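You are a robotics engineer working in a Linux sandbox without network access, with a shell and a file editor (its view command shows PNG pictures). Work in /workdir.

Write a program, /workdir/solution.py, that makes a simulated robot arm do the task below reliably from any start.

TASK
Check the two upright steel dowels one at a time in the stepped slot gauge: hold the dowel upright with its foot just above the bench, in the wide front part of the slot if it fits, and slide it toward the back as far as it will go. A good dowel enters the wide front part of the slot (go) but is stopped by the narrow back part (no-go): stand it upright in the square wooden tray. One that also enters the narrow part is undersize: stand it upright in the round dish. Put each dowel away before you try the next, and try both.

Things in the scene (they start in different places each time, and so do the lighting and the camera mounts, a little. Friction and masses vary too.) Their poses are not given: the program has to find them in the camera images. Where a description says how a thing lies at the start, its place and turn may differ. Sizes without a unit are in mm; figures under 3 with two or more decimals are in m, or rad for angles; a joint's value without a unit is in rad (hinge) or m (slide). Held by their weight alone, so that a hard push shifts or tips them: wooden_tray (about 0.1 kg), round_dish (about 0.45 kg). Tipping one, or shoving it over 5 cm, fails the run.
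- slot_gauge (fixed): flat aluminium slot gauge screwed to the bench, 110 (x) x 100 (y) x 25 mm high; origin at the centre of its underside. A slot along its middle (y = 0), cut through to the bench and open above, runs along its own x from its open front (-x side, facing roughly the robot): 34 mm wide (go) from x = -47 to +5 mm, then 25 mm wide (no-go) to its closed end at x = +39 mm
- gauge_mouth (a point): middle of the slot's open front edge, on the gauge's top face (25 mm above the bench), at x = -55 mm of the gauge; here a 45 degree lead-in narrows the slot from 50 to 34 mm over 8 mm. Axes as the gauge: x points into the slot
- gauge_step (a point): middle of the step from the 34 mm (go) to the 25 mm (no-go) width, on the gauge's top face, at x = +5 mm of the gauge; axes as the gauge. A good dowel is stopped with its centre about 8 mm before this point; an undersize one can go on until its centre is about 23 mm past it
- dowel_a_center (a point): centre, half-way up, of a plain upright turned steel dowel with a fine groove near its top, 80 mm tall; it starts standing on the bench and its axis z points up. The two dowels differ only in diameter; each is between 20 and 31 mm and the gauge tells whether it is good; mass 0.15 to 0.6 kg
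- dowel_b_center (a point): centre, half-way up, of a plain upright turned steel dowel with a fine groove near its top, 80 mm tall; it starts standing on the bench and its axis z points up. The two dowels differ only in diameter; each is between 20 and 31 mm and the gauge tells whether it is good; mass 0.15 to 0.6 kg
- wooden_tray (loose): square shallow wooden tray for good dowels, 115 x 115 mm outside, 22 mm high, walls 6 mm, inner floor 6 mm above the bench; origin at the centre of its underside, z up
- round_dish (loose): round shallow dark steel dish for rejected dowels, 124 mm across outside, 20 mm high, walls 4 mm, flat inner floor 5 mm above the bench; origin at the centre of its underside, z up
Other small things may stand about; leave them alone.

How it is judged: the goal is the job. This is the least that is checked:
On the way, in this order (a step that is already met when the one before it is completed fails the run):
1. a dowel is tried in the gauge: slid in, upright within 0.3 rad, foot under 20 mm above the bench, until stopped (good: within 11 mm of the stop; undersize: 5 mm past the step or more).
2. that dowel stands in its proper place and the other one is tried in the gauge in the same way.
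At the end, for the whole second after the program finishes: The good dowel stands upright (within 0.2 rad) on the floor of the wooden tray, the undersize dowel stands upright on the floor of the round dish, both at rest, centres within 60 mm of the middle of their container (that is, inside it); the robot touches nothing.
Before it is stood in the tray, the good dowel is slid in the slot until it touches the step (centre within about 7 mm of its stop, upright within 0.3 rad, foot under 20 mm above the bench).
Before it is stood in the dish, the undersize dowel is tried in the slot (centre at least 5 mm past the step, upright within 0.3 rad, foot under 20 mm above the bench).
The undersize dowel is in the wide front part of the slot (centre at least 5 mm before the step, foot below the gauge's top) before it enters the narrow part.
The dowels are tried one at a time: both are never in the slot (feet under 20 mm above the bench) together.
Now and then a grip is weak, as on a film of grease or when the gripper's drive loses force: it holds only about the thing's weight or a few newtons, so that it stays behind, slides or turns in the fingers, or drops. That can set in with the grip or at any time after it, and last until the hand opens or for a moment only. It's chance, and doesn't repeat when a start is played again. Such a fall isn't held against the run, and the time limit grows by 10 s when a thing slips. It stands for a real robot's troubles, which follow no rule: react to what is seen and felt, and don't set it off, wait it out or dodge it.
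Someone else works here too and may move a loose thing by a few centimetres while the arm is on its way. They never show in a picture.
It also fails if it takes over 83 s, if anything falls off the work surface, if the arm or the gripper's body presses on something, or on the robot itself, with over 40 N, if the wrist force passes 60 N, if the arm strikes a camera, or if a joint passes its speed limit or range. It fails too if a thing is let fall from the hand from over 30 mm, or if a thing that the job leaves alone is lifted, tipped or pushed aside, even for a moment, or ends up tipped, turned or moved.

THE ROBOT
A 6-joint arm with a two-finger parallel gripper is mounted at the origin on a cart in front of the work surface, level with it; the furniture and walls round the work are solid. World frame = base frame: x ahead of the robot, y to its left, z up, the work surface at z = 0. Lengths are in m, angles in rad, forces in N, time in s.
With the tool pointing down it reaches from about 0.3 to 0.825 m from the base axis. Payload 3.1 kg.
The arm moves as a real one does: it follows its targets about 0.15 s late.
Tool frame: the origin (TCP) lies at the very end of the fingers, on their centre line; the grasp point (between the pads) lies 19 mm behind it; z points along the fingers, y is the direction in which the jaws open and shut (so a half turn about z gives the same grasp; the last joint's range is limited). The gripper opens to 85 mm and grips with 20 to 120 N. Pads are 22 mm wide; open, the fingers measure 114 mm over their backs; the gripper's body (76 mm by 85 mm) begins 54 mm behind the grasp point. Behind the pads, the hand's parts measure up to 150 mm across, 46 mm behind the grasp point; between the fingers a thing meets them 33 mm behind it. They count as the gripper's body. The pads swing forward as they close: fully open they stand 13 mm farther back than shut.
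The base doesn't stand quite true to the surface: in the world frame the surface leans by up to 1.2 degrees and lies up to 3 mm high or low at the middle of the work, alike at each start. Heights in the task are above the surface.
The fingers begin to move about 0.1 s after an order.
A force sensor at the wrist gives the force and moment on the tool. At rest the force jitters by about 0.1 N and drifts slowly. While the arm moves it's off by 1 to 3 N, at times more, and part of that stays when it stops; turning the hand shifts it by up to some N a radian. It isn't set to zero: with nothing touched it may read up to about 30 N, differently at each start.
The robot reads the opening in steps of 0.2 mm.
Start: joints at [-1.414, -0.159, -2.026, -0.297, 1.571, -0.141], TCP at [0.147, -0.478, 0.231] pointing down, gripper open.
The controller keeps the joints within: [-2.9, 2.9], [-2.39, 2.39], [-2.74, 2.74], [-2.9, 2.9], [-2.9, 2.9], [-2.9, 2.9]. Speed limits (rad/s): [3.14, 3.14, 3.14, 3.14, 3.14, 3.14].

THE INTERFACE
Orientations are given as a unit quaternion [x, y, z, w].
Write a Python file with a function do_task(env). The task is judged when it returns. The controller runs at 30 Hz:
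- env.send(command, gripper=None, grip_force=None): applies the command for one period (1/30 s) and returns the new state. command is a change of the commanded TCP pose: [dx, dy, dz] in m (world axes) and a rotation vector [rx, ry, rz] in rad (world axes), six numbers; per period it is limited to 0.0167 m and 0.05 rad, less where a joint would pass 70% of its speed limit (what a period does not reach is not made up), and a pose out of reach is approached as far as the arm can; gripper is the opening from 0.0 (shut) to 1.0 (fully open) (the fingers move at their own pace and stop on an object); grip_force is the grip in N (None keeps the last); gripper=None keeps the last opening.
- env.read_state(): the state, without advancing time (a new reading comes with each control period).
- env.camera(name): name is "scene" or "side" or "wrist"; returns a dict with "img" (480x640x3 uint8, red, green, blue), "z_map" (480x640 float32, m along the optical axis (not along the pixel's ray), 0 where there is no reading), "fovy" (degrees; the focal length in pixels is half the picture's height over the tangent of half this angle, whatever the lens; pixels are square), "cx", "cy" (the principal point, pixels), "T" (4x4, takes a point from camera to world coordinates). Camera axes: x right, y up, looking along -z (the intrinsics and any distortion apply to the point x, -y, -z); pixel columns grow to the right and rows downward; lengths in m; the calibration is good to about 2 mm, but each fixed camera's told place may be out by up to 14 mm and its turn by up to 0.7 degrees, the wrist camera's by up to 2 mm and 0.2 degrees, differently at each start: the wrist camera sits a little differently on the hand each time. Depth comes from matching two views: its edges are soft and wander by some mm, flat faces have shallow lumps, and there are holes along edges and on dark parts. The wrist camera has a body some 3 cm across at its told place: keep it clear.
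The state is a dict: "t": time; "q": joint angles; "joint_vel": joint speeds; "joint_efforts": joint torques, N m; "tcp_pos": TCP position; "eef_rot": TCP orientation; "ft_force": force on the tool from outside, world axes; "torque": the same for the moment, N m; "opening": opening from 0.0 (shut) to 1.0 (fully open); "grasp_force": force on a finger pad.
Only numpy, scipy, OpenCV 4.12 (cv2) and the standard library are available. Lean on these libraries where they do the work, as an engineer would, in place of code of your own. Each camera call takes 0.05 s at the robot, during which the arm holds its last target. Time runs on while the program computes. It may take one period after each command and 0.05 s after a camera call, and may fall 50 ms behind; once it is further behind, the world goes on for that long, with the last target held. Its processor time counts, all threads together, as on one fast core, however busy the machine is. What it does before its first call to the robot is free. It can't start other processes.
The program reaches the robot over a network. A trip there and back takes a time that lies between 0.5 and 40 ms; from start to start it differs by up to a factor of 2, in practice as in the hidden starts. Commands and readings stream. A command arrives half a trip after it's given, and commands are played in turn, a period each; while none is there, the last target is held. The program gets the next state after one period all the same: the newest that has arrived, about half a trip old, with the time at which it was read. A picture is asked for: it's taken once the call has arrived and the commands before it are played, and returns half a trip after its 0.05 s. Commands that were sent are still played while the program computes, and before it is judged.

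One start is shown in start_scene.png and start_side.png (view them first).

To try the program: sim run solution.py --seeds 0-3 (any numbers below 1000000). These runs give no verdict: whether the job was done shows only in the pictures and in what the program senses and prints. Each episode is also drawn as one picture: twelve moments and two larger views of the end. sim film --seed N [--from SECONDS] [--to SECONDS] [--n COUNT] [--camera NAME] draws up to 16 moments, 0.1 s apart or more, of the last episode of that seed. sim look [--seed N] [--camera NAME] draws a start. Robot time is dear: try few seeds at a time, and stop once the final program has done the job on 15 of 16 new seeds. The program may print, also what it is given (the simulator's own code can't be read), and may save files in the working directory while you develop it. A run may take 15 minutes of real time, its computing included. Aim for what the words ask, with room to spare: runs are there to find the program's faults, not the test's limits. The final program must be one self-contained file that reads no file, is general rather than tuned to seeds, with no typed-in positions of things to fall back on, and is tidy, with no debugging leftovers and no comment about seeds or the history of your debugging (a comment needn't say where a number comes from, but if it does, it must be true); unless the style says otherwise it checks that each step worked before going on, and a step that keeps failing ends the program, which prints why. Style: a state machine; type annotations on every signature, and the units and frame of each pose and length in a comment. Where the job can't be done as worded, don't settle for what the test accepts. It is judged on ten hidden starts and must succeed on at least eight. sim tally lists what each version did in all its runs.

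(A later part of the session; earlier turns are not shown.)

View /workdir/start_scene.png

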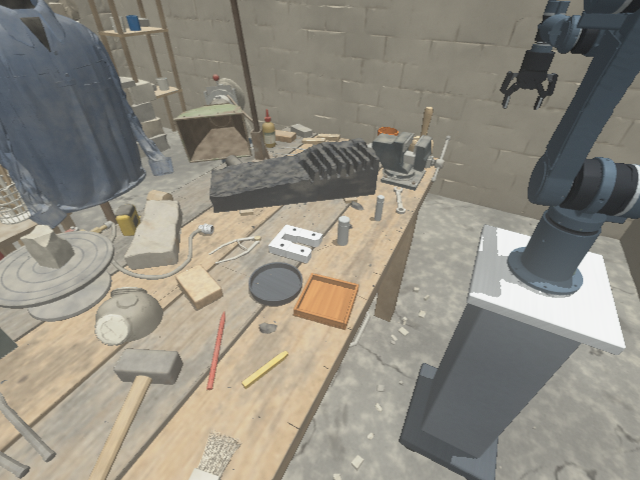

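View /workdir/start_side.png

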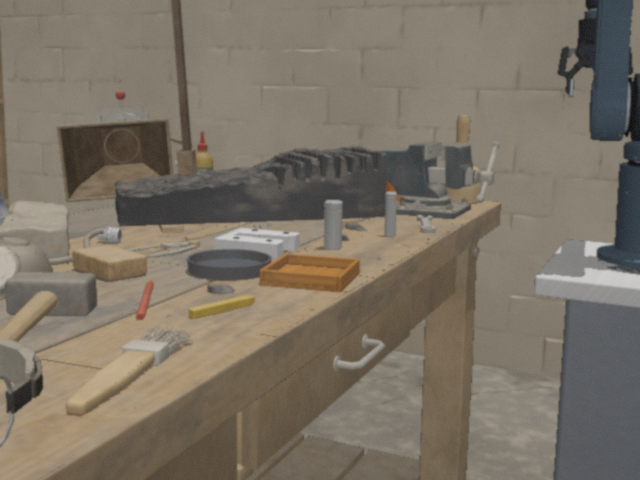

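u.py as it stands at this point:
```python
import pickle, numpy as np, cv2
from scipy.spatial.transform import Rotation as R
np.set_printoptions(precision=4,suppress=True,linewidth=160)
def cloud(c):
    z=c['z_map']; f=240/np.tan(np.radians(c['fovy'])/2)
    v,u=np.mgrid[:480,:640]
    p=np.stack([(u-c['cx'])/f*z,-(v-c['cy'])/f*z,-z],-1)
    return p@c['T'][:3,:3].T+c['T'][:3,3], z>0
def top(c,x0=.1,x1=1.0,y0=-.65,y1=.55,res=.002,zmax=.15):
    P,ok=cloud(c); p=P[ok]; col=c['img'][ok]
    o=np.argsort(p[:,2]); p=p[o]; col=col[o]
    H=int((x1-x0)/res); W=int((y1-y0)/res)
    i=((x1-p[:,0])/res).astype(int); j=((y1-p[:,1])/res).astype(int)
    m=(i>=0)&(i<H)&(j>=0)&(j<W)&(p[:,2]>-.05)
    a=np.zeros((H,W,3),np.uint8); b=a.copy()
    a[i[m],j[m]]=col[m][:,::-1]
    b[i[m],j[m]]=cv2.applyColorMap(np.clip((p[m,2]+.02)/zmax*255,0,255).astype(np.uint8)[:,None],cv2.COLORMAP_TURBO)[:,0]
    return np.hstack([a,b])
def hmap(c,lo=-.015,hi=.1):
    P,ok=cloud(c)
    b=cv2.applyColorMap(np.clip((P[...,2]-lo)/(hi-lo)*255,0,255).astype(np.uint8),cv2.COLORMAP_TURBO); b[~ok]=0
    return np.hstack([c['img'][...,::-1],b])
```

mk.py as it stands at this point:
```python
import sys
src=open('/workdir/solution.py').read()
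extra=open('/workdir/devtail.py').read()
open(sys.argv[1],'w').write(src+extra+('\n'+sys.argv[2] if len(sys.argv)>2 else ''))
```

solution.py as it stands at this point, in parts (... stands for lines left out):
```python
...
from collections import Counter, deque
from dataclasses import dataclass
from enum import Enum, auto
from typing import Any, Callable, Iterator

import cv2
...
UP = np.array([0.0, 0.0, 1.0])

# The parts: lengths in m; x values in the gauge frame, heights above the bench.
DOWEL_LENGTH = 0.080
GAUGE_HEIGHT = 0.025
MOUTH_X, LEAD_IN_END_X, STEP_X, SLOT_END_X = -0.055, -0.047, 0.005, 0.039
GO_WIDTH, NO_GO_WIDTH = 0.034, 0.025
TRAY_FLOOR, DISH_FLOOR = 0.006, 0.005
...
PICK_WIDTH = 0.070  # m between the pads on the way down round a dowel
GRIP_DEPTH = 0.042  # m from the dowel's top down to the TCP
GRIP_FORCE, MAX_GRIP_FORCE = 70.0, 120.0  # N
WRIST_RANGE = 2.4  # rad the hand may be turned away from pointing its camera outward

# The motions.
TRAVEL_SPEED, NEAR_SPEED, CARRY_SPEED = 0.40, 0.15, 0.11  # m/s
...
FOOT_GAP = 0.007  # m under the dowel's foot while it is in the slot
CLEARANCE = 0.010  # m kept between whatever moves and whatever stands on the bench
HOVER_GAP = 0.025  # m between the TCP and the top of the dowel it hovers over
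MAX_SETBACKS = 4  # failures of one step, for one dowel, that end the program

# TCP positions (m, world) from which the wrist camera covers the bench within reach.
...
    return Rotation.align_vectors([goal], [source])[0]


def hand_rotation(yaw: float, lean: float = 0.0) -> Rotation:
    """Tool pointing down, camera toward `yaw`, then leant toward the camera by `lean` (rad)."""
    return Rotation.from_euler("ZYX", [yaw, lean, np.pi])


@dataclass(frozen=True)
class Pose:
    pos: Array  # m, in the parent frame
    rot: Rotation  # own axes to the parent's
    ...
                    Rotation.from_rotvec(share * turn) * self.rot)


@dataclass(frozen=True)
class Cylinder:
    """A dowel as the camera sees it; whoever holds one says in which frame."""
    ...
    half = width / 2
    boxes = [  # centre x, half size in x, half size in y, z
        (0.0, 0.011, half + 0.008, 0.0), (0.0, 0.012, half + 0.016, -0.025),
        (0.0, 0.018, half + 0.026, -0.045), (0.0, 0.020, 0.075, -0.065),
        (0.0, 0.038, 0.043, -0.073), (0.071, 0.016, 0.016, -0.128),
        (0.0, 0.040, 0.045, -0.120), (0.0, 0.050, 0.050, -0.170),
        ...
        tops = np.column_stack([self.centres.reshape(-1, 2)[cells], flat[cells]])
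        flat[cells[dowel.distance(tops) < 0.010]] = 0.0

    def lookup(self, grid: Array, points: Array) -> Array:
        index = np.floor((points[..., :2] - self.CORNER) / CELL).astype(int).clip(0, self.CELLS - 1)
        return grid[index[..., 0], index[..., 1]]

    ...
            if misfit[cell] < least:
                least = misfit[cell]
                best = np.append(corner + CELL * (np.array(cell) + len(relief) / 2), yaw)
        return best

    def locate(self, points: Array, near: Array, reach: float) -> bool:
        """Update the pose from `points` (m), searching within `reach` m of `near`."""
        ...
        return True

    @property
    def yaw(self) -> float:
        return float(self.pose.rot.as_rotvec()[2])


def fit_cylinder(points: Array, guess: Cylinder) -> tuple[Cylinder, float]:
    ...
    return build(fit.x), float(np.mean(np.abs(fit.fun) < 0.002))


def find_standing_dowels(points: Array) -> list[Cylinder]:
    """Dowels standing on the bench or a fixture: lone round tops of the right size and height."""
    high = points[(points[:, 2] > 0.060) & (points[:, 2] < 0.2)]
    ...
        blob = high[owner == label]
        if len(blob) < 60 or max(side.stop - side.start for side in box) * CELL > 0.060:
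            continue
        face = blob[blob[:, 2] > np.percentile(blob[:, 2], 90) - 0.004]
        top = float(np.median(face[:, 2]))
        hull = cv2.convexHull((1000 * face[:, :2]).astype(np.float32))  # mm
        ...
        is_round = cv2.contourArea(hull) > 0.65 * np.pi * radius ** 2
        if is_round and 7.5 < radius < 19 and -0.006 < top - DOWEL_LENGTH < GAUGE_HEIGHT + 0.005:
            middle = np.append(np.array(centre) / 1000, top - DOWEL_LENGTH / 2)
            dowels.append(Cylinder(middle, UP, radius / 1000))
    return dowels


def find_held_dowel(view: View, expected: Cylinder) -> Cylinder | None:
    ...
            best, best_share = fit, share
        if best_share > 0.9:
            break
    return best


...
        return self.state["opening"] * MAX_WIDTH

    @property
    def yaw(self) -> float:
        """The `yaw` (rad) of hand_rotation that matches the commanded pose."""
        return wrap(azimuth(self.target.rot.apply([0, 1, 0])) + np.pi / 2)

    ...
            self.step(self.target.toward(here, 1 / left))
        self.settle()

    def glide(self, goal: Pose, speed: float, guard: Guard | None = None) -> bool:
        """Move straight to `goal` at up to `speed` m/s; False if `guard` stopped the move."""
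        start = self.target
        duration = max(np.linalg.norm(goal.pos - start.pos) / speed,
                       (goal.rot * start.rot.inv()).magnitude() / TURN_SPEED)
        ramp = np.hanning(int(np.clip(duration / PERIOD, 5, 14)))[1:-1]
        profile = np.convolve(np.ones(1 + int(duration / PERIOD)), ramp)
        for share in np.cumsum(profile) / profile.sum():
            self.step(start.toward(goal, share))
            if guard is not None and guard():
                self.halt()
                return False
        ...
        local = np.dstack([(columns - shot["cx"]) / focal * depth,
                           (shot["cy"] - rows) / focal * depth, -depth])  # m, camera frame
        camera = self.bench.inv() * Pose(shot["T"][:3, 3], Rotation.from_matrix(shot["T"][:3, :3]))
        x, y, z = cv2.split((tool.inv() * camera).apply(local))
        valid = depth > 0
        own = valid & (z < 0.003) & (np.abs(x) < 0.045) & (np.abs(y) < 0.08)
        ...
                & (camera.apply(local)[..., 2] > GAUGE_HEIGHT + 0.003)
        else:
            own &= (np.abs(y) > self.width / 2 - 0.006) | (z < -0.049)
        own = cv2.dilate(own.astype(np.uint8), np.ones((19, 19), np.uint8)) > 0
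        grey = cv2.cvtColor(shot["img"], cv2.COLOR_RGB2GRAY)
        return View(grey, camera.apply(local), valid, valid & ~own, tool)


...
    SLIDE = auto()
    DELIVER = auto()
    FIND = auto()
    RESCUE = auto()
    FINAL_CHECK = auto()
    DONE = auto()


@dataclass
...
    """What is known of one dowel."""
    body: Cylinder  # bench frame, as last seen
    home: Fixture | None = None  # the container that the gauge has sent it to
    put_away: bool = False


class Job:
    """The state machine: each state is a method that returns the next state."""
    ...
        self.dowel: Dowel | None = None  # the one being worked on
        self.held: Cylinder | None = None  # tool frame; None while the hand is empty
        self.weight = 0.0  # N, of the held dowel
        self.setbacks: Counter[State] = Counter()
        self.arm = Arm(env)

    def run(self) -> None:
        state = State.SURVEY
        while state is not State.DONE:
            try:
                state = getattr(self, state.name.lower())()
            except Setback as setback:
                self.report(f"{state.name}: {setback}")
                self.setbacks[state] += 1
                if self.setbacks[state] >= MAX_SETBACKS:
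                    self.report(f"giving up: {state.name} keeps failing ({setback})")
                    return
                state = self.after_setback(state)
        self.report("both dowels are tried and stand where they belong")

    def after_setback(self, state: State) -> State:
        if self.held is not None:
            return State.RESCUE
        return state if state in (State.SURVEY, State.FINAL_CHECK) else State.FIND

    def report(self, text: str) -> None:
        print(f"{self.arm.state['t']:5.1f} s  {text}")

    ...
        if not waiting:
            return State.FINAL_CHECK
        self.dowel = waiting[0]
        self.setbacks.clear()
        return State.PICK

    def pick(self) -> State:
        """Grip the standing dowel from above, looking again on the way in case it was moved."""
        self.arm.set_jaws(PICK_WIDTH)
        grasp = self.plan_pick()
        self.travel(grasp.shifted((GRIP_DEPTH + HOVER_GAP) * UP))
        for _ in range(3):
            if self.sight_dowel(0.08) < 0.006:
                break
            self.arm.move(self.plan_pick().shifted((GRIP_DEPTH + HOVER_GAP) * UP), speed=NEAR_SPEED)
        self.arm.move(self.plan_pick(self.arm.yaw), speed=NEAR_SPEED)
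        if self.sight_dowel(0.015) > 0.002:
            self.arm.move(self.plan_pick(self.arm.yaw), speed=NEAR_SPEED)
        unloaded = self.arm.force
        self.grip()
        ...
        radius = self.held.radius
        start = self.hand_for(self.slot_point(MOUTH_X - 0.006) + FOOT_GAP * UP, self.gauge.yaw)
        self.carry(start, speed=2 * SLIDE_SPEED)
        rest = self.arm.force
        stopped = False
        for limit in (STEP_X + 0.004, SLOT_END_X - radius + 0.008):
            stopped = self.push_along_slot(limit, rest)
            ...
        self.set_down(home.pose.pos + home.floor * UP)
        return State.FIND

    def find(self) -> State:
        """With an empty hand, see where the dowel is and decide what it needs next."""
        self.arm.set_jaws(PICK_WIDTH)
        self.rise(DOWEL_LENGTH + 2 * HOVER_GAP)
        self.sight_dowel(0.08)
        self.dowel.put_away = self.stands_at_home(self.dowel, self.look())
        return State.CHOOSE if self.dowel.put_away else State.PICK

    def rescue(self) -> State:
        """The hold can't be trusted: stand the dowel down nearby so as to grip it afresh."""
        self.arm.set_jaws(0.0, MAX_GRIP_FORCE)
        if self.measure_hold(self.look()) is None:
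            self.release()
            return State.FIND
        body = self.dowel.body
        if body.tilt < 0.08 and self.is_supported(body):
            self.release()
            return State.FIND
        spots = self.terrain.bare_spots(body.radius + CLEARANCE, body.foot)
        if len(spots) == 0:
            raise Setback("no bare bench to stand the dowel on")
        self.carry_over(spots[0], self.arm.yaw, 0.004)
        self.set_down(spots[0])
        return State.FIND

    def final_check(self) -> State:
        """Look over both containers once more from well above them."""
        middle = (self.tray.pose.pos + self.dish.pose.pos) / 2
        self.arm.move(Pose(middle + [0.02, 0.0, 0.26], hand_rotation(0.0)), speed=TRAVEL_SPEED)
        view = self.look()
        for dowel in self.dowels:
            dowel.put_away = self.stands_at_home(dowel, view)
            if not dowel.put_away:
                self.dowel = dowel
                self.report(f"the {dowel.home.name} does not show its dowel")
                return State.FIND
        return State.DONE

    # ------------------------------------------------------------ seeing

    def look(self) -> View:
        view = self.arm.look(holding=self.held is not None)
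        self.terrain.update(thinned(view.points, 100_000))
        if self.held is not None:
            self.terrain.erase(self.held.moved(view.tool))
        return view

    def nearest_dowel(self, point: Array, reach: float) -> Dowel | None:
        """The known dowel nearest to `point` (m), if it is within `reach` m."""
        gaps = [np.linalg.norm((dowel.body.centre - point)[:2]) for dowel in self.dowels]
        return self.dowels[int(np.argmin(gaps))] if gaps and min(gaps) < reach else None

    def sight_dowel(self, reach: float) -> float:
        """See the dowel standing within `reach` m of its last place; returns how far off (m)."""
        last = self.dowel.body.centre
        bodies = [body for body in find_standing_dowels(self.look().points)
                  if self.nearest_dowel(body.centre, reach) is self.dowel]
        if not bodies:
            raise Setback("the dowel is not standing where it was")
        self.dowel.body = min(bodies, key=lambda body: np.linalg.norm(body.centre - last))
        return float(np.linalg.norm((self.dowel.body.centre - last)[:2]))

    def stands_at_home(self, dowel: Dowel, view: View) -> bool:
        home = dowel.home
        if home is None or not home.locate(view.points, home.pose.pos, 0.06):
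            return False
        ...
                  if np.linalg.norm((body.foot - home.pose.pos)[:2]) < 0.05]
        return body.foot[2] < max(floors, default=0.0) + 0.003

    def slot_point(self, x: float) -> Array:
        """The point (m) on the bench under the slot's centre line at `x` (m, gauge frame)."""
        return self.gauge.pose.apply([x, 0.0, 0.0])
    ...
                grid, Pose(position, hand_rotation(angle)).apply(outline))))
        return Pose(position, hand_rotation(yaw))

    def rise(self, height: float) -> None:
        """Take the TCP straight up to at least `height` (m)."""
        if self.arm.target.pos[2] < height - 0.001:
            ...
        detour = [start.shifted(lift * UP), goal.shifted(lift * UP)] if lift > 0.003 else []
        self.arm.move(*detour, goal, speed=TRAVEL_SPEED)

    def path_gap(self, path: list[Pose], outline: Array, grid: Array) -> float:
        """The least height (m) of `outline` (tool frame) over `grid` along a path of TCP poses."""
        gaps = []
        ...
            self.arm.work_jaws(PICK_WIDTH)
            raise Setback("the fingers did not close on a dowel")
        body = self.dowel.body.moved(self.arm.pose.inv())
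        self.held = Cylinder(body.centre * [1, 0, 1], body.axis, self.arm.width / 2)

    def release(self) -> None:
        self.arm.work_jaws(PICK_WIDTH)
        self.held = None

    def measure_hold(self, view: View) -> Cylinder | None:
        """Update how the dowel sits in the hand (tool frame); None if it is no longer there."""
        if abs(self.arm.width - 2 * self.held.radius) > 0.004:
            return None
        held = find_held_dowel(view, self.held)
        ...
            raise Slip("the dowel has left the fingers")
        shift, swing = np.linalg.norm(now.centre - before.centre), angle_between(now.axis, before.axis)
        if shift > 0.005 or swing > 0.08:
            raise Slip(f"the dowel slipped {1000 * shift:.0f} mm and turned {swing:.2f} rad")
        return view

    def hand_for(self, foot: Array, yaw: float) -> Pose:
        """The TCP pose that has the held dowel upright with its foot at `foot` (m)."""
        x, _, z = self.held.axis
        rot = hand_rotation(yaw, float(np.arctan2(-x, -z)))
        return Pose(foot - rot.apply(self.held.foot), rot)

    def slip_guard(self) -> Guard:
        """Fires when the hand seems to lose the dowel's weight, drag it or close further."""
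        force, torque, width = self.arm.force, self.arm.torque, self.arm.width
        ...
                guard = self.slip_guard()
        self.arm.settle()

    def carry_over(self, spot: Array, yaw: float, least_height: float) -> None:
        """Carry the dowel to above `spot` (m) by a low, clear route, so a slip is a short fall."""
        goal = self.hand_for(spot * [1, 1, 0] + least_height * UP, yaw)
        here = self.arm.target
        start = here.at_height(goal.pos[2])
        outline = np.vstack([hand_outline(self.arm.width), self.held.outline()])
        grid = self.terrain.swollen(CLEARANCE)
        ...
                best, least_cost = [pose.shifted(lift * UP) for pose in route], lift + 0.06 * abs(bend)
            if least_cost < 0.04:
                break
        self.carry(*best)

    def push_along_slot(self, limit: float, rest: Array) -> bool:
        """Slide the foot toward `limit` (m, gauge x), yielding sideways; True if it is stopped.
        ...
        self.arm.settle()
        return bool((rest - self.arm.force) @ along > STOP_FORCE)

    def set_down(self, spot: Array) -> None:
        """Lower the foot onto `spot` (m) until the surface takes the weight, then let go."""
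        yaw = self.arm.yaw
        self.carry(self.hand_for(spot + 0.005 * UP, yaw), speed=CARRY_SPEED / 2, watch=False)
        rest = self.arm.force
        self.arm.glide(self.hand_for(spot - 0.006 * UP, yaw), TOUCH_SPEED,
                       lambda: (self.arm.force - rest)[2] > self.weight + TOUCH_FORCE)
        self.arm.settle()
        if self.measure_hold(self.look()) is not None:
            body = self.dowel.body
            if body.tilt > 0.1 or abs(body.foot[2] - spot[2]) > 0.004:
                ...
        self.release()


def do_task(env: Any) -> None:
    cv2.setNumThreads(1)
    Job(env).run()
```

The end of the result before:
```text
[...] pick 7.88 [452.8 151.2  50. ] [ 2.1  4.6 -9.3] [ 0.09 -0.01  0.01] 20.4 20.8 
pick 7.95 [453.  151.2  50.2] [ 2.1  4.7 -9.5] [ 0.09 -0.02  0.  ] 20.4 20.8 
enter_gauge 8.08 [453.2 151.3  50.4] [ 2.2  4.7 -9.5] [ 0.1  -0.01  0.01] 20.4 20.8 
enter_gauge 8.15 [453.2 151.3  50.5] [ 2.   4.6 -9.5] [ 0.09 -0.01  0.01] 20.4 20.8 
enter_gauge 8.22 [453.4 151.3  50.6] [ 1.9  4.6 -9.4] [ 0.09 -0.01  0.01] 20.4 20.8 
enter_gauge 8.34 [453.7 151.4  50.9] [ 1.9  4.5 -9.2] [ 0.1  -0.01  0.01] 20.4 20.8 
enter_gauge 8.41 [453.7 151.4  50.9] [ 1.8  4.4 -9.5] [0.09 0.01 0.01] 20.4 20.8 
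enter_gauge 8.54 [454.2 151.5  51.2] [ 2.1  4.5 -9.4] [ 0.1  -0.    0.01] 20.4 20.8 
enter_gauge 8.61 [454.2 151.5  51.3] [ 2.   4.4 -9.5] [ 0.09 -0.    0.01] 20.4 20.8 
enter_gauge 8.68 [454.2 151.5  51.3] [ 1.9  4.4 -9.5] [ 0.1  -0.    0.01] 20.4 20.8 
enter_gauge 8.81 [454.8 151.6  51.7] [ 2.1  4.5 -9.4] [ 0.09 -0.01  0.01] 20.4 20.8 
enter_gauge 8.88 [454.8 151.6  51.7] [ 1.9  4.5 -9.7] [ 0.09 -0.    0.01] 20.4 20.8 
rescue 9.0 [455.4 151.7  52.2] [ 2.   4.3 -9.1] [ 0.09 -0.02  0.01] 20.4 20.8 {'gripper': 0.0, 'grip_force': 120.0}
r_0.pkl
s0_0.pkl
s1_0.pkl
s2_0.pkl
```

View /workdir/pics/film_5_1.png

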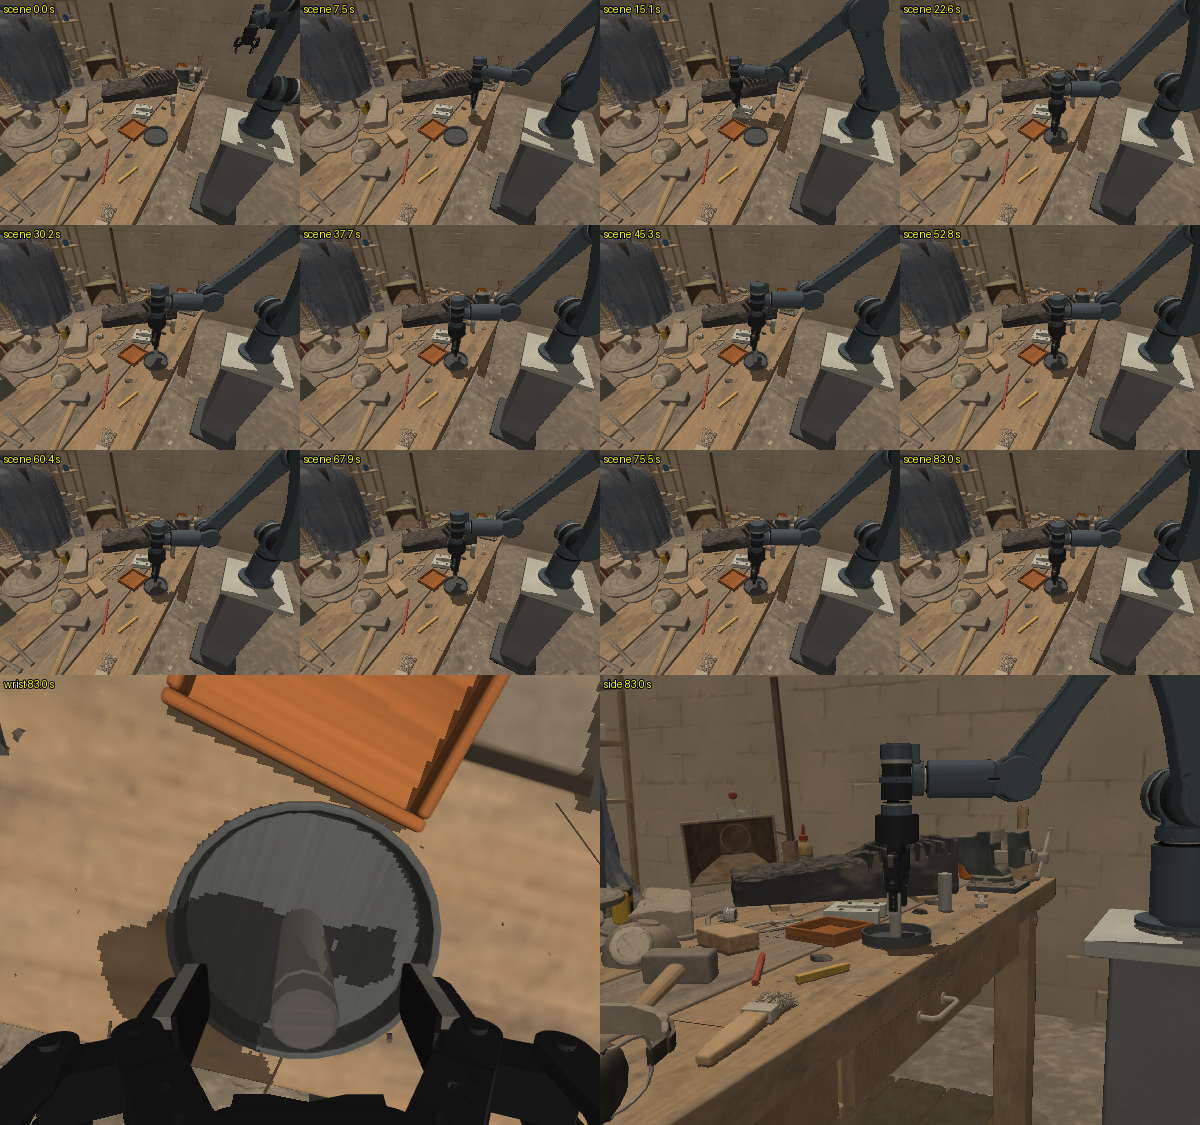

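```bash
cd /workdir; cat > a4.py <<'E'
from u import *
import solution as S
d=pickle.load(open('d/r_0.pkl','rb'))
t,c,s,h=d['pics'][6]
P,ok=cloud(c); tool=S.Pose(s['tcp_pos'],R.from_quat(s['eef_rot'])); p=tool.inv().apply(P[ok]); cy=S.Cylinder(*h); print(cy)
g=cv2.cvtColor(c['img'],cv2.COLOR_RGB2GRAY)[ok]
m=(abs(cy.distance(p))<.002)&(abs(p[:,1])<.005); tt=np.round((p[m]-cy.centre)@cy.axis*1000)
print([(k,int(g[m][tt==k].mean())) for k in range(15,39)])
d1=pickle.load(open('d/s1_0.pkl','rb'))
cv2.imwrite('m.png',np.hstack([cv2.resize(x[...,::-1],None,fx=3,fy=3) for x in (c['img'][220:460,240:440],d1['w'][3][0]['img'][200:440,440:640])]))
E
python3 a4.py
```

View /workdir/m.png

```text
Cylinder(centre=array([ 0.0004,  0.0003, -0.0027]), axis=array([-0.0069, -0.0045, -1.    ]), radius=0.00965556206088993)
[(15, 63), (16, 63), (17, 63), (18, 63), (19, 63), (20, 64), (21, 63), (22, 63), (23, 64), (24, 64), (25, 67), (26, 73), (27, 75), (28, 70), (29, 66), (30, 64), (31, 64), (32, 64), (33, 64), (34, 64), (35, 64), (36, 64), (37, 65), (38, 68)]
```

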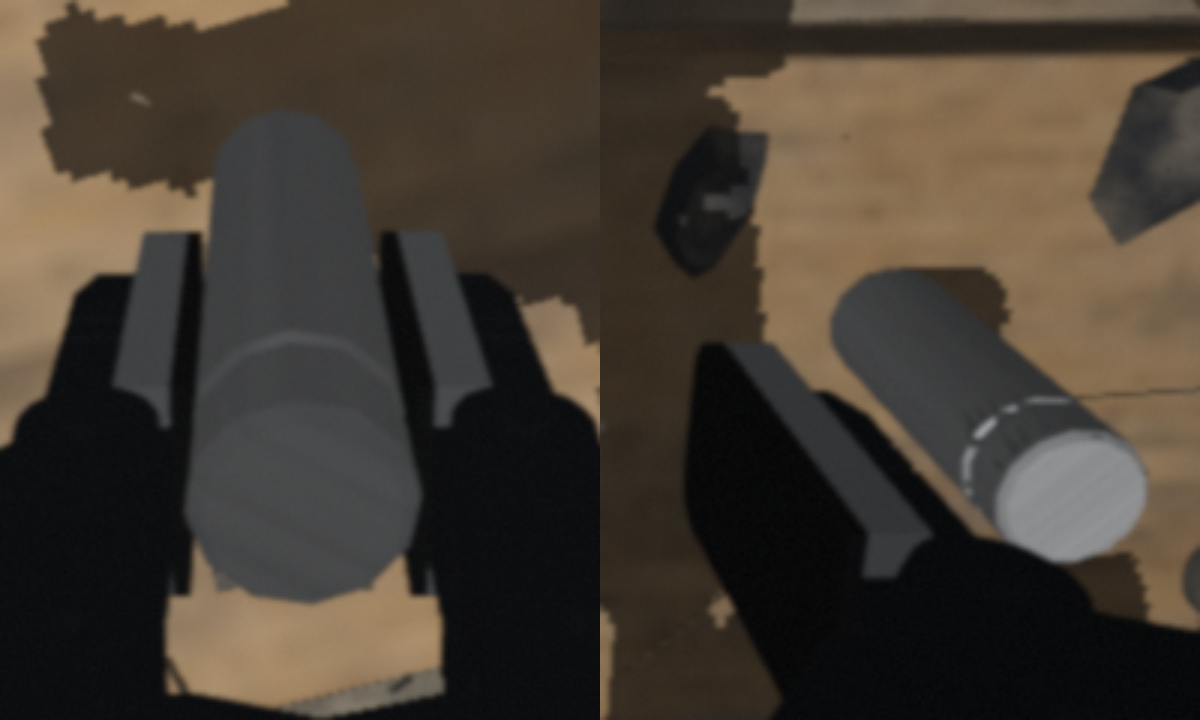

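```bash
cd /workdir; cat > ed.py <<'E'
import re
s=open('solution.py').read()
def rep(a,b):
    global s
    assert s.count(a)==1,(s.count(a),a); s=s.replace(a,b)
def between(a,b,new):
    global s
    i=s.index(a); j=s.index(b,i); s=s[:i]+new+s[j:]
rep("Any, Callable, Iterator","Any, Callable")
rep("DOWEL_LENGTH = 0.080\n","DOWEL_LENGTH = 0.080\nGROOVE_OFFSET = 0.028  # from a dowel's centre toward its top\n")
rep("WRIST_RANGE = 2.4  # rad the hand may be turned away from pointing its camera outward\n",
"""PAD_GIVE = 2.2e-5  # m/N by which the pads read closer than the thing they squeeze
MAX_TWIST = 2.3  # rad the camera may be turned away from the arm's outward direction
MAX_GRASP_LEAN, MAX_STANDING_LEAN = 0.6, 1.05  # rad of the tool from vertical
MAX_RADIAL_LEAN = 0.3  # rad; leaning along the arm swings its wrist link down or folds it up
""")
rep("MAX_SETBACKS = 4  # failures of one step, for one dowel, that end the program","MAX_VISITS = 8  # times one state may be entered for one dowel")
rep("(0.0, 0.018, half + 0.026, -0.045), (0.0, 0.020, 0.075, -0.065),","(0.0, 0.018, half + 0.026, -0.045), (0.0, 0.018, half, -0.052), (0.0, 0.020, 0.075, -0.065),")
rep('''def hand_rotation(yaw''','''def is_reachable(pos: Array, yaw: float, lean: float) -> bool:
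    """Whether the wrist has room for hand_rotation(yaw, lean) with the TCP at `pos` (m)."""
    twist = wrap(yaw - azimuth(pos))
    return abs(twist) < MAX_TWIST and abs(np.sin(lean) * np.cos(twist)) < np.sin(MAX_RADIAL_LEAN)


def hand_rotation(yaw''')
rep('''    def lookup(self''','''    def rises_over(self, heights: Array, points: Array) -> Array:
        """Those `points` (m) that stand well above `heights`, an earlier copy of this map."""
        before = self.lookup(cv2.dilate(heights, disc(CELL)).clip(0), points)
        return points[points[:, 2] > before + 0.006]

    def lookup(self''')
between("def find_standing_dowels","        face = blob",'''def blobs(points: Array, max_size: float) -> list[Array]:
    """Group `points` (m) that touch when seen from above, leaving out groups over `max_size` m."""
    _, seen = rasterise(points, Terrain.CORNER, Terrain.CELLS)
    labels, _ = ndimage.label(cv2.dilate(seen.astype(np.uint8), disc(CELL)))
    owner = Terrain.lookup(labels, points)
    groups = [points[owner == label] for label, box in enumerate(ndimage.find_objects(labels), 1)
              if max(side.stop - side.start for side in box) * CELL <= max_size]
    return [group for group in groups if len(group) >= 60]


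def find_standing_dowels(points: Array) -> list[Cylinder]:
    """Dowels standing on the bench or a fixture: lone round tops of the right size and height."""
    dowels = []
    for blob in blobs(points[(points[:, 2] > 0.060) & (points[:, 2] < 0.2)], 0.060):
''')
rep('''            dowels.append(Cylinder(middle, UP, radius / 1000))
    return dowels
''','''            body = Cylinder(middle, UP, radius / 1000)
            if fit_cylinder(blob, body)[0].tilt < 0.12:
                dowels.append(body)
    return dowels


def find_fallen_dowel(points: Array, radius: float) -> Cylinder | None:
    """A lying or leaning dowel of `radius` m among the `points` (m) of things that are new."""
    best, best_share = None, 0.6
    for blob in blobs(points, 0.2):
        blob = thinned(blob, 2000)
        middle = np.median(blob, axis=0)
        axis = np.linalg.svd(blob - middle, full_matrices=False)[2][0]
        axis = axis if axis[2] > 0 else -axis
        crest = blob[blob[:, 2].argmax()]
        for guess in (Cylinder(middle - 0.7 * radius * UP, axis, radius),
                      Cylinder(crest - DOWEL_LENGTH / 2 * UP, UP, radius)):
            fit, share = fit_cylinder(blob, guess)
            along = (blob[np.abs(fit.distance(blob)) < 0.002] - fit.centre) @ fit.axis
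            if share > best_share and np.ptp(along) > 0.045 and fit.centre[2] > radius - 0.003:
                best, best_share = fit, share
    return best


def groove_contrast(view: View, body: Cylinder) -> float:
    """How much more the picture shows a groove near the top of `body` than near its foot."""
    points, grey = view.points, view.grey[view.clear]
    offset = points - body.centre
    across = unit(np.cross(body.axis, UP))
    ridge = (np.abs(body.distance(points)) < 0.002) & (np.abs(offset @ across) < 0.6 * body.radius)
    ticks = np.arange(-0.038, 0.0381, 0.0005)  # m along the axis
    weights = np.exp(-(((offset[ridge] @ body.axis) - ticks[:, None]) / 0.0005) ** 2)
    profile = (weights * grey[ridge]).sum(axis=1) / np.maximum(weights.sum(axis=1), 1e-9)
    line = np.abs(profile - ndimage.median_filter(profile, 13, mode="nearest")) / (profile + 20)
    top, foot = (line[np.abs(ticks - at) < 0.004].max() for at in (GROOVE_OFFSET, -GROOVE_OFFSET))
    return float(top - foot)
''')
rep('''    def lookup(self, grid: Array, points: Array) -> Array:
        index = np.floor((points[..., :2] - self.CORNER) / CELL).astype(int).clip(0, self.CELLS - 1)''','''    @classmethod
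    def lookup(cls, grid: Array, points: Array) -> Array:
        index = np.floor((points[..., :2] - cls.CORNER) / CELL).astype(int).clip(0, cls.CELLS - 1)''')
between("        x, y, z = cv2.split(","        own = cv2.dilate(own",'''        cloud, valid = camera.apply(local), depth > 0
        x, y, z = cv2.split(tool.inv().apply(cloud))
        between_pads = np.abs(y) < self.width / 2 - 0.006
        own = valid & (z < 0.003) & (np.abs(x) < 0.045) & (np.abs(y) < 0.08) \\
            & (~between_pads | (z < -0.049))
        if holding:
            own |= valid & (z < 0.075) & (np.abs(x) < 0.06) & (np.abs(y) < self.width / 2 + 0.002) \\
                & (cloud[..., 2] > GAUGE_HEIGHT + 0.003)
''')
rep("View(grey, camera.apply(local),","View(grey, cloud,")
rep("    RESCUE = auto()\n","    RESCUE = auto()\n    PICK_FALLEN = auto()\n    STAND_UP = auto()\n")
rep("@dataclass\nclass Dowel:","@dataclass(eq=False)\nclass Dowel:")
rep("    put_away: bool = False\n","    put_away: bool = False\n    radius: float | None = None  # m, as measured by the fingers\n")
rep("        self.setbacks: Counter[State] = Counter()\n","        self.background = self.terrain.heights.copy()  # m, the terrain without the dowel in work\n")
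between("    def run(self)","    def report(",'''    def run(self) -> None:
        state, trouble = State.SURVEY, "it makes no progress"
        visits: Counter[tuple[State, Dowel | None]] = Counter()
        while state is not State.DONE:
            visits[state, self.dowel] += 1
            if visits[state, self.dowel] > MAX_VISITS:
                self.report(f"giving up, {state.name} keeps coming round: {trouble}")
                return
            try:
                state = getattr(self, state.name.lower())()
            except Setback as setback:
                trouble = f"{state.name}: {setback}"
                self.report(trouble)
                if self.held is not None:
                    state = State.RESCUE
                elif state not in (State.SURVEY, State.FINAL_CHECK):
                    state = State.FIND
        self.report("both dowels are tried and stand where they belong")

''')
rep("        self.setbacks.clear()\n","")
between("        self.arm.set_jaws(PICK_WIDTH)\n        grasp = self.plan_pick()","        if self.sight_dowel(0.015)",'''        self.arm.set_jaws(PICK_WIDTH)
        if not self.straddles(self.dowel.body):
            hover = (GRIP_DEPTH + HOVER_GAP) * UP
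            self.travel(self.plan_pick().shifted(hover))
            for _ in range(3):
                if self.sight_dowel(0.08) < 0.006:
                    break
                self.arm.move(self.plan_pick().shifted(hover), speed=NEAR_SPEED)
        self.arm.move(self.plan_pick(self.arm.yaw), speed=NEAR_SPEED)
''')
between("    def find(self)","    def final_check(",'''    def find(self) -> State:
        """With an empty hand, see where the dowel is and decide what it needs next."""
        dowel = self.dowel
        self.arm.set_jaws(PICK_WIDTH)
        above = dowel.body.centre * [1, 1, 0] + [0.02, 0.0, 0.15]
        for position in (None, above, above + 0.12 * UP, *SURVEY_VIEWS[:3]):
            if position is not None:
                self.travel(Pose(position, hand_rotation(azimuth(position))))
            view = self.look()
            dowel.put_away = self.stands_at_home(dowel, view)
            if dowel.put_away:
                return State.CHOOSE
            if self.spot_standing(view, 0.02 if position is None else 0.15):
                return State.PICK
            if position is not None and self.spot_fallen(view):
                return State.PICK_FALLEN
        raise Setback("the dowel is nowhere to be seen")

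    def rescue(self) -> State:
        """The hold can't be trusted: stand the dowel down close by so as to grip it afresh."""
        self.arm.set_jaws(0.0, MAX_GRIP_FORCE)
        if self.measure_hold(self.look()) is None:
            self.release()
            return State.FIND
        body = self.dowel.body
        if body.tilt > MAX_STANDING_LEAN or not is_reachable(body.foot, self.arm.yaw, self.lean_for(0)):
            if min(body.foot[2], body.top[2]) > body.radius + 0.003:
                return State.STAND_UP
            self.release()
            return State.FIND
        spot = self.refuge(body)
        if np.linalg.norm((spot - body.foot)[:2]) > 0.004:
            self.carry_over(spot, self.arm.yaw, spot[2] + 0.003, watch=False)
        self.set_down(spot)
        return State.FIND

    def pick_fallen(self) -> State:
        """Grip a lying or leaning dowel across its middle."""
        hover = self.plan_fallen_pick().shifted(0.06 * UP)
        width = 2 * self.dowel.radius + 0.024
        self.travel(Pose(hover.pos + 0.03 * UP, hand_rotation(azimuth(-hover.rot.apply([0, 1, 0])) - np.pi / 2)))
        if not self.spot_fallen(self.look()):
            raise Setback("the fallen dowel is not where it was")
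        self.arm.set_jaws(width)
        grasp = self.plan_fallen_pick()
        self.arm.move(grasp.shifted(0.04 * UP), grasp, speed=NEAR_SPEED)
        self.grip()
        self.carry(self.arm.target.shifted(0.03 * UP), watch=False)
        if self.measure_hold(self.look()) is None:
            raise Slip("the fallen dowel did not come up with the hand")
        return State.STAND_UP

    def stand_up(self) -> State:
        """Stand a dowel held askew on bare bench, or lay it so that a leaning grip can do that."""
        stand = abs(self.lean_for(0)) < MAX_STANDING_LEAN
        spot, yaw = self.plan_stand_up(stand)
        if stand:
            self.carry_over(spot, yaw, 0.005, watch=False)
            self.set_down(spot)
        else:
            self.lay_down(spot, yaw)
        return State.FIND

''')
rep("        self.arm.move(Pose(middle + [0.02, 0.0, 0.26], hand_rotation(0.0)), speed=TRAVEL_SPEED)\n","        self.travel(Pose(middle + [0.02, 0.0, 0.26], hand_rotation(0.0)))\n")
between("    def sight_dowel(","    def slot_point(",'''    def spot_standing(self, view: View, reach: float) -> bool:
        """Update the dowel's place if it is seen standing within `reach` m of where it was."""
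        last = self.dowel.body.centre
        bodies = [body for body in find_standing_dowels(view.points)
                  if self.nearest_dowel(body.centre, reach) is self.dowel]
        if bodies:
            self.dowel.body = min(bodies, key=lambda body: np.linalg.norm(body.centre - last))
        return bool(bodies)

    def spot_fallen(self, view: View) -> bool:
        """Update the dowel's pose if it is seen lying or leaning."""
        if self.dowel.radius is None:
            self.dowel.radius = self.dowel.body.radius
        points = self.terrain.rises_over(self.background, view.points)
        body = find_fallen_dowel(points[points[:, 2] < 0.11], self.dowel.radius)
        if body is None or body.tilt < 0.08:
            return False
        contrast = groove_contrast(view, body)
        as_before = body.axis @ self.dowel.body.axis + body.axis @ (body.centre - self.dowel.body.foot) * 10
        if (contrast if abs(contrast) > 0.03 else as_before) < 0:
            body = Cylinder(body.centre, -body.axis, body.radius)
        self.report(f"the dowel has fallen, {body.tilt:.2f} rad from upright (groove {contrast:.3f})")
        self.dowel.body = body
        return True

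    def sight_dowel(self, reach: float) -> float:
        """See the dowel standing within `reach` m of its last place; returns how far off (m)."""
        last = self.dowel.body.centre
        if not self.spot_standing(self.look(), reach):
            raise Setback("the dowel is not standing where it was")
        return float(np.linalg.norm((self.dowel.body.centre - last)[:2]))

    def stands_at_home(self, dowel: Dowel, view: View) -> bool:
        home, points = dowel.home, view.points
        if home is None:
            return False
        for body in find_standing_dowels(points):
            if np.linalg.norm((body.foot - home.pose.pos)[:2]) > 0.1:
                continue
            if home.locate(points[body.distance(points) > 0.008], home.pose.pos, 0.06):
                x, y, z = body.foot - home.pose.pos
                if np.hypot(x, y) < 0.045 and abs(z - home.floor) < 0.004:
                    dowel.body = body
                    self.report(f"its dowel stands {1000 * np.hypot(x, y):.0f} mm from the {home.name}'s middle")
                    return True
        return False

    def refuge(self, body: Cylinder) -> Array:
        """The nearest point (m) to stand the dowel on: in the slot, in its home or on bare bench."""
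        spots = list(self.terrain.bare_spots(body.radius + 0.006, body.foot)[:1])
        x, y, z = self.gauge.pose.inv().apply(body.foot)
        if MOUTH_X - 0.025 < x < SLOT_END_X and abs(y) < 0.006 and z < GAUGE_HEIGHT:
            return self.slot_point(x - 0.002)
        if (home := self.dowel.home) is not None:
            offset = (body.foot - home.pose.pos) * [1, 1, 0]
            spots.append(home.pose.pos + home.floor * UP + offset / max(1.0, np.linalg.norm(offset) / 0.028))
        if not spots:
            raise Setback("there is nowhere to stand the dowel")
        return min(spots, key=lambda spot: np.linalg.norm(spot - body.foot))

''')
between("    def rise(self","    def path_gap(",'''    def straddles(self, body: Cylinder) -> bool:
        """Whether the open fingers are already upright round `body`."""
        local = body.moved(self.arm.pose.inv())
        return np.linalg.norm(local.top[:2]) < 0.015 and local.top[2] < 0 and local.axis[2] < -0.98

    def plan_fallen_pick(self) -> Pose:
        """The clear grasp of a fallen dowel that leaves the least lean for standing it up."""
        body = self.dowel.body
        self.terrain.erase(body)
        grid, outline = self.terrain.swollen(CELL), hand_outline(2 * body.radius + 0.024)
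        best, least_cost = None, np.inf
        for side, lean, along, depth in product((1, -1), np.linspace(0, MAX_GRASP_LEAN, 5),
                                                (0.0, 0.012, 0.024, -0.012, -0.024), (0.014, 0.008, 0.003, -0.002)):
            cost = (max(body.tilt - lean, lean) + 8 * abs(along) - 20 * depth + 0.01 * (side < 0))
            yaw = azimuth(side * body.axis)
            if cost >= least_cost or not is_reachable(body.centre, yaw, side * lean):
                continue
            rot = hand_rotation(yaw, side * lean)
            grasp = Pose(body.centre + along * body.axis + depth * rot.apply(UP), rot)
            hand = grasp.apply(outline)
            if self.terrain.gap(grid, hand) > 0.001 and body.distance(hand).min() > 0.003:
                best, least_cost = grasp, cost
        if best is None:
            raise Setback("the fingers have no room round the fallen dowel")
        return best

    def travel(self, goal: Pose) -> None:
        """Take the empty hand to `goal`: up out of what it is among, then over what lies between."""
        start = self.arm.target
        path = [start.at_height(max(start.pos[2], DOWEL_LENGTH + HOVER_GAP)), goal]
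        lift = 0.018 - self.path_gap(path, hand_outline(MAX_WIDTH), self.terrain.swollen(2 * CLEARANCE))
        if lift > 0:
            path = [pose.shifted(lift * UP) for pose in path] + [goal]
        self.arm.move(*path, speed=TRAVEL_SPEED)

''')
rep("from typing","from itertools import product\nfrom typing")
rep('''        self.held = Cylinder(body.centre * [1, 0, 1], body.axis, self.arm.width / 2)
''','''        self.dowel.radius = self.arm.gripped_size / 2
        self.held = Cylinder(body.centre * [1, 0, 1], body.axis, self.dowel.radius)
        self.terrain.erase(self.dowel.body)
        self.background = self.terrain.heights.copy()
''')
rep('''    @property
    def yaw(self) -> float:
        """The `yaw`''','''    @property
    def gripped_size(self) -> float:
        """Size (m) of what the pads are squeezing."""
        return self.width + PAD_GIVE * self.state["grasp_force"]

    @property
    def yaw(self) -> float:
        """The `yaw`''')
rep("if abs(self.arm.width - 2 * self.held.radius) > 0.004:","if abs(self.arm.gripped_size - 2 * self.held.radius) > 0.006:")
rep('''            raise Slip(f"the dowel slipped {1000 * shift:.0f} mm and turned {swing:.2f} rad")
''','''            raise Slip(f"the dowel slipped {1000 * shift:.0f} mm and turned {swing:.2f} rad")
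        if self.arm.state["grasp_force"] < GRIP_FORCE / 2:
            raise Slip("the grip has lost its force")
''')
between("    def hand_for(","    def slip_guard(",'''    def lean_for(self, tilt: float) -> float:
        """The hand's lean (rad) that tilts the held dowel's top `tilt` rad toward the camera."""
        x, _, z = self.held.axis
        return float(tilt - np.arctan2(x, -z))

    def hand_for(self, foot: Array, yaw: float) -> Pose:
        """The TCP pose that has the held dowel upright with its foot at `foot` (m)."""
        rot = hand_rotation(yaw, self.lean_for(0))
        return Pose(foot - rot.apply(self.held.foot), rot)

    def hand_for_lying(self, spot: Array, yaw: float) -> Pose:
        """The TCP pose that has the held dowel lying with its middle on `spot` (m)."""
        rot = hand_rotation(yaw, self.lean_for(np.copysign(np.pi / 2, self.held.axis[0])))
        return Pose(spot + self.held.radius * UP - rot.apply(self.held.centre), rot)

    def plan_stand_up(self, stand: bool) -> tuple[Array, float]:
        """A bare spot (m) and a yaw (rad) across the arm at which the leaning hand has room."""
        grid, outline = self.terrain.swollen(CLEARANCE), hand_outline(PICK_WIDTH)
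        spots = self.terrain.bare_spots(0.03 if stand else 0.045, self.dowel.body.centre)
        spots = spots[np.abs(np.linalg.norm(spots, axis=1) - 0.55) < 0.15]
        for spot in spots[:4000:20]:
            yaws = sorted(azimuth(spot) + np.array([-1, 1]) * np.pi / 2, key=lambda yaw: abs(yaw - self.arm.yaw))
            for yaw in yaws:
                if stand:
                    poses = [self.hand_for(spot, yaw)]
                else:
                    poses = [Pose(spot + 0.012 * UP, hand_rotation(yaw, np.copysign(MAX_GRASP_LEAN, self.held.axis[0])))]
                if self.terrain.gap(grid, poses[0].apply(outline)) > 0.002:
                    return spot, float(yaw)
        raise Setback("there is no room to stand the dowel up")

''')
between("    def carry_over(","        here = self.arm.target\n",'''    def carry_over(self, spot: Array, yaw: float, least_height: float, watch: bool = True) -> None:
        """Bring the dowel, upright, to `least_height` m or more above the bench at `spot` (m)."""
        self.carry(*self.route(self.hand_for(spot * [1, 1, 0] + least_height * UP, yaw)), watch=watch)

    def route(self, goal: Pose) -> list[Pose]:
        """Level TCP waypoints to `goal` or above it, low and clear, so a slip is a short fall."""
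''')
rep("        self.carry(*best)\n","        return best\n")
rep('''

def do_task''','''
    def lay_down(self, spot: Array, yaw: float) -> None:
        """Lay the dowel on its side on `spot` (m) and let go."""
        goal = self.hand_for_lying(spot, yaw)
        self.carry(*self.route(goal), goal.shifted(0.004 * UP), watch=False)
        self.touch_down(goal)
        self.dowel.body = self.held.moved(self.arm.pose)
        self.release(2 * self.held.radius + 0.024)


def do_task''')
between("        rest = self.arm.force\n        self.arm.glide(self.hand_for(spot - 0.006","        if self.measure_hold(self.look()) is not None:","        self.touch_down(self.hand_for(spot, yaw))\n")
rep('''    def set_down(''','''    def touch_down(self, goal: Pose) -> None:
        """Creep down through the TCP pose `goal` until the surface takes the dowel's weight."""
        rest = self.arm.force
        if self.arm.glide(goal.shifted(-0.005 * UP), TOUCH_SPEED,
                          lambda: (self.arm.force - rest)[2] > self.weight + TOUCH_FORCE):
            self.arm.settle()

    def set_down(''')
rep('''    def release(self) -> None:
        self.arm.work_jaws(PICK_WIDTH)''','''    def release(self, width: float = PICK_WIDTH) -> None:
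        """Open the pads to `width` m."""
        self.arm.work_jaws(width)''')
rep("    def glide(self, goal: Pose, speed: float, guard: Guard | None = None) -> bool:","    def glide(self, goal: Pose, speed: float, guard: Guard) -> bool:")
rep("if guard is not None and guard():","if guard():")
rep("        ramp = np.hanning","        if duration == 0:\n            return True\n        ramp = np.hanning")
rep("        if duration == 0:","        if duration < 1e-3:")
open('solution.py','w').write(s)
E
python3 ed.py && python3 mk.py dev.py && sim run dev.py --seeds 0-3
```

```text
seed 0: stopped at 63.03 s: the program stopped with an error, or used up its computing time (63.03 s, 0.95 s of it while the program computed)
  peaks (forces smoothed over 0.04 s; joint_speed as a share of its limit): {'wrist_N': 17.35, 'joint_speed': 0.4}
  printed:
    Traceback (most recent call last):
      File "/workdir/dev.py", line 1181, in do_task
        pickle.dump(dict(log=r.log,pics=pics,bench=(j.arm.bench.pos,j.arm.bench.rot.as_quat()),terrain=j.terrain.heights),open(fn,'wb'))
        ~~~~~~~~~~~^^^^^^^^^^^^^^^^^^^^^^^^^^^^^^^^^^^^^^^^^^^^^^^^^^^^^^^^^^^^^^^^^^^^^^^^^^^^^^^^^^^^^^^^^^^^^^^^^^^^^^^^^^^^^^^^^^^^^
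    OSError: [Errno 27] File too large
      7.7 s  holding a dowel 20.8 mm across, 1.9 N
      9.3 s  ENTER_GAUGE: the dowel slipped 8 mm and turned 0.02 rad
     14.0 s  holding a dowel 20.8 mm across, 1.6 N
     20.8 s  stopped +25.0 mm from the step: undersize
     29.5 s  holding a dowel 20.8 mm across, 2.0 N
     36.0 s  holding a dowel 20.8 mm across, 1.5 N
     42.5 s  holding a dowel 20.8 mm across, 1.5 N
     48.6 s  holding a dowel 20.8 mm across, 1.4 N
     54.9 s  holding a dowel 20.8 mm across, 1.6 N
     59.8 s  holding a dowel 20.8 mm across, 2.1 N
     63.0 s  giving up, PICK keeps coming round: ENTER_GAUGE: the dowel slipped 8 mm and turned 0.02 rad
    survey@0.0 choose@2.8 pick@2.8 enter_gauge@7.7 (halt 8.5) rescue@9.3 (halt 10.8) find@11.6 pick@11.6 enter_gauge@14.0 slide@15.3 deliver@21.6 (halt 26.7) find@27.5 pick@27.5 deliver@29.5 (halt 33.4) find@34.2 pick@34.2 deliver@36.0 (halt 40.0) find@40.9 pick@40.9 deliver@42.5 (halt 46.3) find@47.1 pick@47.2 deliver@48.6 (halt 52.5) find@53.4 pick@53.4 deliver@54.9 (halt 57.1) find@57.9 pick@58.0 deliver@59.8 (halt 62.1) find@62.9
    gauge (array([0.579, 0.168]), -0.29) [array([0.429, 0.354]), array([0.582, 0.363])]
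    /workdir/d/r_3.pkl
seed 1: stopped at 76.06 s: the program stopped with an error, or used up its computing time (76.06 s, 1.31 s of it while the program computed)
  peaks (forces smoothed over 0.04 s; joint_speed as a share of its limit): {'wrist_N': 21.03, 'joint_speed': 0.38}
  printed:
    Traceback (most recent call last):
      File "/workdir/dev.py", line 1181, in do_task
        pickle.dump(dict(log=r.log,pics=pics,bench=(j.arm.bench.pos,j.arm.bench.rot.as_quat()),terrain=j.terrain.heights),open(fn,'wb'))
        ~~~~~~~~~~~^^^^^^^^^^^^^^^^^^^^^^^^^^^^^^^^^^^^^^^^^^^^^^^^^^^^^^^^^^^^^^^^^^^^^^^^^^^^^^^^^^^^^^^^^^^^^^^^^^^^^^^^^^^^^^^^^^^^^
    OSError: [Errno 27] File too large
      9.2 s  holding a dowel 20.8 mm across, 1.9 N
     17.0 s  stopped +24.9 mm from the step: undersize
     20.9 s  DELIVER: the dish is not in view
     26.2 s  holding a dowel 20.8 mm across, 2.1 N
     33.4 s  holding a dowel 20.8 mm across, 1.9 N
     40.7 s  holding a dowel 20.8 mm across, 2.3 N
     48.9 s  holding a dowel 20.8 mm across, 2.1 N
     56.1 s  holding a dowel 20.8 mm across, 1.8 N
     63.4 s  holding a dowel 20.8 mm across, 2.3 N
     70.7 s  holding a dowel 20.8 mm across, 2.4 N
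     76.0 s  giving up, PICK keeps coming round: DELIVER: the dish is not in view
    survey@0.0 choose@4.3 pick@4.3 enter_gauge@9.2 slide@11.4 deliver@17.8 rescue@20.9 (halt 23.3) find@24.2 pick@24.2 deliver@26.2 (halt 30.4) find@31.2 pick@31.2 deliver@33.4 (halt 37.7) find@38.5 pick@38.6 deliver@40.7 (halt 41.5) (halt 45.9) find@46.8 pick@46.8 deliver@48.9 (halt 53.2) find@54.0 pick@54.0 deliver@56.1 (halt 60.5) find@61.3 pick@61.4 deliver@63.4 (halt 67.8) find@68.6 pick@68.7 deliver@70.7 (halt 75.1) find@76.0
    gauge (array([0.603, 0.152]), 0.27) [array([0.574, 0.309]), array([0.447, 0.295])]
    /workdir/d/r_4.pkl
seed 2: stopped at 59.27 s: the program stopped with an error, or used up its computing time (59.27 s, 1.54 s of it while the program computed)
  peaks (forces smoothed over 0.04 s; joint_speed as a share of its limit): {'wrist_N': 14.63, 'joint_speed': 0.41}; upsets: ['dowel_a was moved 19 mm at 4.2 s']
  printed:
    Traceback (most recent call last):
      File "/workdir/dev.py", line 1181, in do_task
        pickle.dump(dict(log=r.log,pics=pics,bench=(j.arm.bench.pos,j.arm.bench.rot.as_quat()),terrain=j.terrain.heights),open(fn,'wb'))
        ~~~~~~~~~~~^^^^^^^^^^^^^^^^^^^^^^^^^^^^^^^^^^^^^^^^^^^^^^^^^^^^^^^^^^^^^^^^^^^^^^^^^^^^^^^^^^^^^^^^^^^^^^^^^^^^^^^^^^^^^^^^^^^^^
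    OSError: [Errno 27] File too large
      8.7 s  holding a dowel 20.8 mm across, 2.6 N
     16.5 s  stopped +25.0 mm from the step: undersize
     24.6 s  holding a dowel 20.8 mm across, 2.1 N
     29.4 s  holding a dowel 20.8 mm across, 2.0 N
     34.6 s  holding a dowel 20.8 mm across, 2.3 N
     40.2 s  holding a dowel 20.8 mm across, 2.1 N
     45.8 s  holding a dowel 20.8 mm across, 2.2 N
     51.3 s  holding a dowel 20.8 mm across, 2.2 N
     56.1 s  holding a dowel 20.8 mm across, 1.8 N
     59.2 s  giving up, PICK keeps coming round: it makes no progress
    survey@0.0 choose@2.9 pick@2.9 enter_gauge@8.7 slide@10.9 deliver@17.3 (halt 21.9) find@22.7 pick@22.7 deliver@24.6 (halt 26.8) find@27.6 pick@27.6 deliver@29.4 (halt 31.9) find@32.7 pick@32.7 deliver@34.6 (halt 37.5) find@38.3 pick@38.3 deliver@40.2 (halt 42.9) find@43.7 pick@43.7 deliver@45.8 (halt 48.4) find@49.2 pick@49.2 deliver@51.3 (halt 53.5) find@54.3 pick@54.4 deliver@56.1 (halt 58.4) find@59.1
    gauge (array([0.559, 0.19 ]), -0.24) [array([0.46 , 0.335]), array([0.608, 0.345])]
    /workdir/d/r_2.pkl
seed 3: stopped at 57.92 s: the program stopped with an error, or used up its computing time (57.92 s, 2.54 s of it while the program computed)
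  peaks (forces smoothed over 0.04 s; joint_speed as a share of its limit): {'wrist_N': 21.02, 'joint_speed': 0.4}; upsets: ['dowel_a was moved 25 mm at 4.0 s']
  printed:
    Traceback (most recent call last):
      File "/workdir/dev.py", line 1181, in do_task
        pickle.dump(dict(log=r.log,pics=pics,bench=(j.arm.bench.pos,j.arm.bench.rot.as_quat()),terrain=j.terrain.heights),open(fn,'wb'))
        ~~~~~~~~~~~^^^^^^^^^^^^^^^^^^^^^^^^^^^^^^^^^^^^^^^^^^^^^^^^^^^^^^^^^^^^^^^^^^^^^^^^^^^^^^^^^^^^^^^^^^^^^^^^^^^^^^^^^^^^^^^^^^^^^
    OSError: [Errno 27] File too large
      7.8 s  holding a dowel 30.1 mm across, 3.9 N
     14.0 s  stopped -7.7 mm from the step: good
     23.4 s  holding a dowel 30.1 mm across, 3.7 N
     28.6 s  holding a dowel 30.1 mm across, 3.6 N
     33.6 s  holding a dowel 30.1 mm across, 3.5 N
     38.7 s  holding a dowel 30.1 mm across, 3.8 N
     43.3 s  holding a dowel 30.1 mm across, 3.3 N
     48.2 s  holding a dowel 30.1 mm across, 3.8 N
     53.0 s  holding a dowel 30.1 mm across, 3.5 N
     57.8 s  giving up, PICK keeps coming round: it makes no progress
    survey@0.0 choose@2.8 pick@2.8 enter_gauge@7.8 slide@9.8 deliver@14.9 (halt 20.8) find@21.6 pick@21.6 deliver@23.4 (halt 26.3) find@27.1 pick@27.1 deliver@28.6 (halt 31.3) find@32.0 pick@32.0 deliver@33.6 (halt 36.3) find@37.1 pick@37.1 deliver@38.7 (halt 41.0) find@41.8 pick@41.8 deliver@43.3 (halt 45.7) find@46.5 pick@46.5 deliver@48.2 (halt 50.7) find@51.4 pick@51.5 deliver@53.0 (halt 57.1) find@57.8
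    gauge (array([0.591, 0.16 ]), 0.07) [array([0.447, 0.339]), array([0.605, 0.378])]
    /workdir/d/r_1.pkl
seed 0 drawn, picture: /workdir/pics/film_9_0.png
seed 1 drawn, picture: /workdir/pics/film_9_1.png
seed 2 drawn, picture: /workdir/pics/film_9_2.png
seed 3 drawn, picture: /workdir/pics/film_9_3.png
4 run
```

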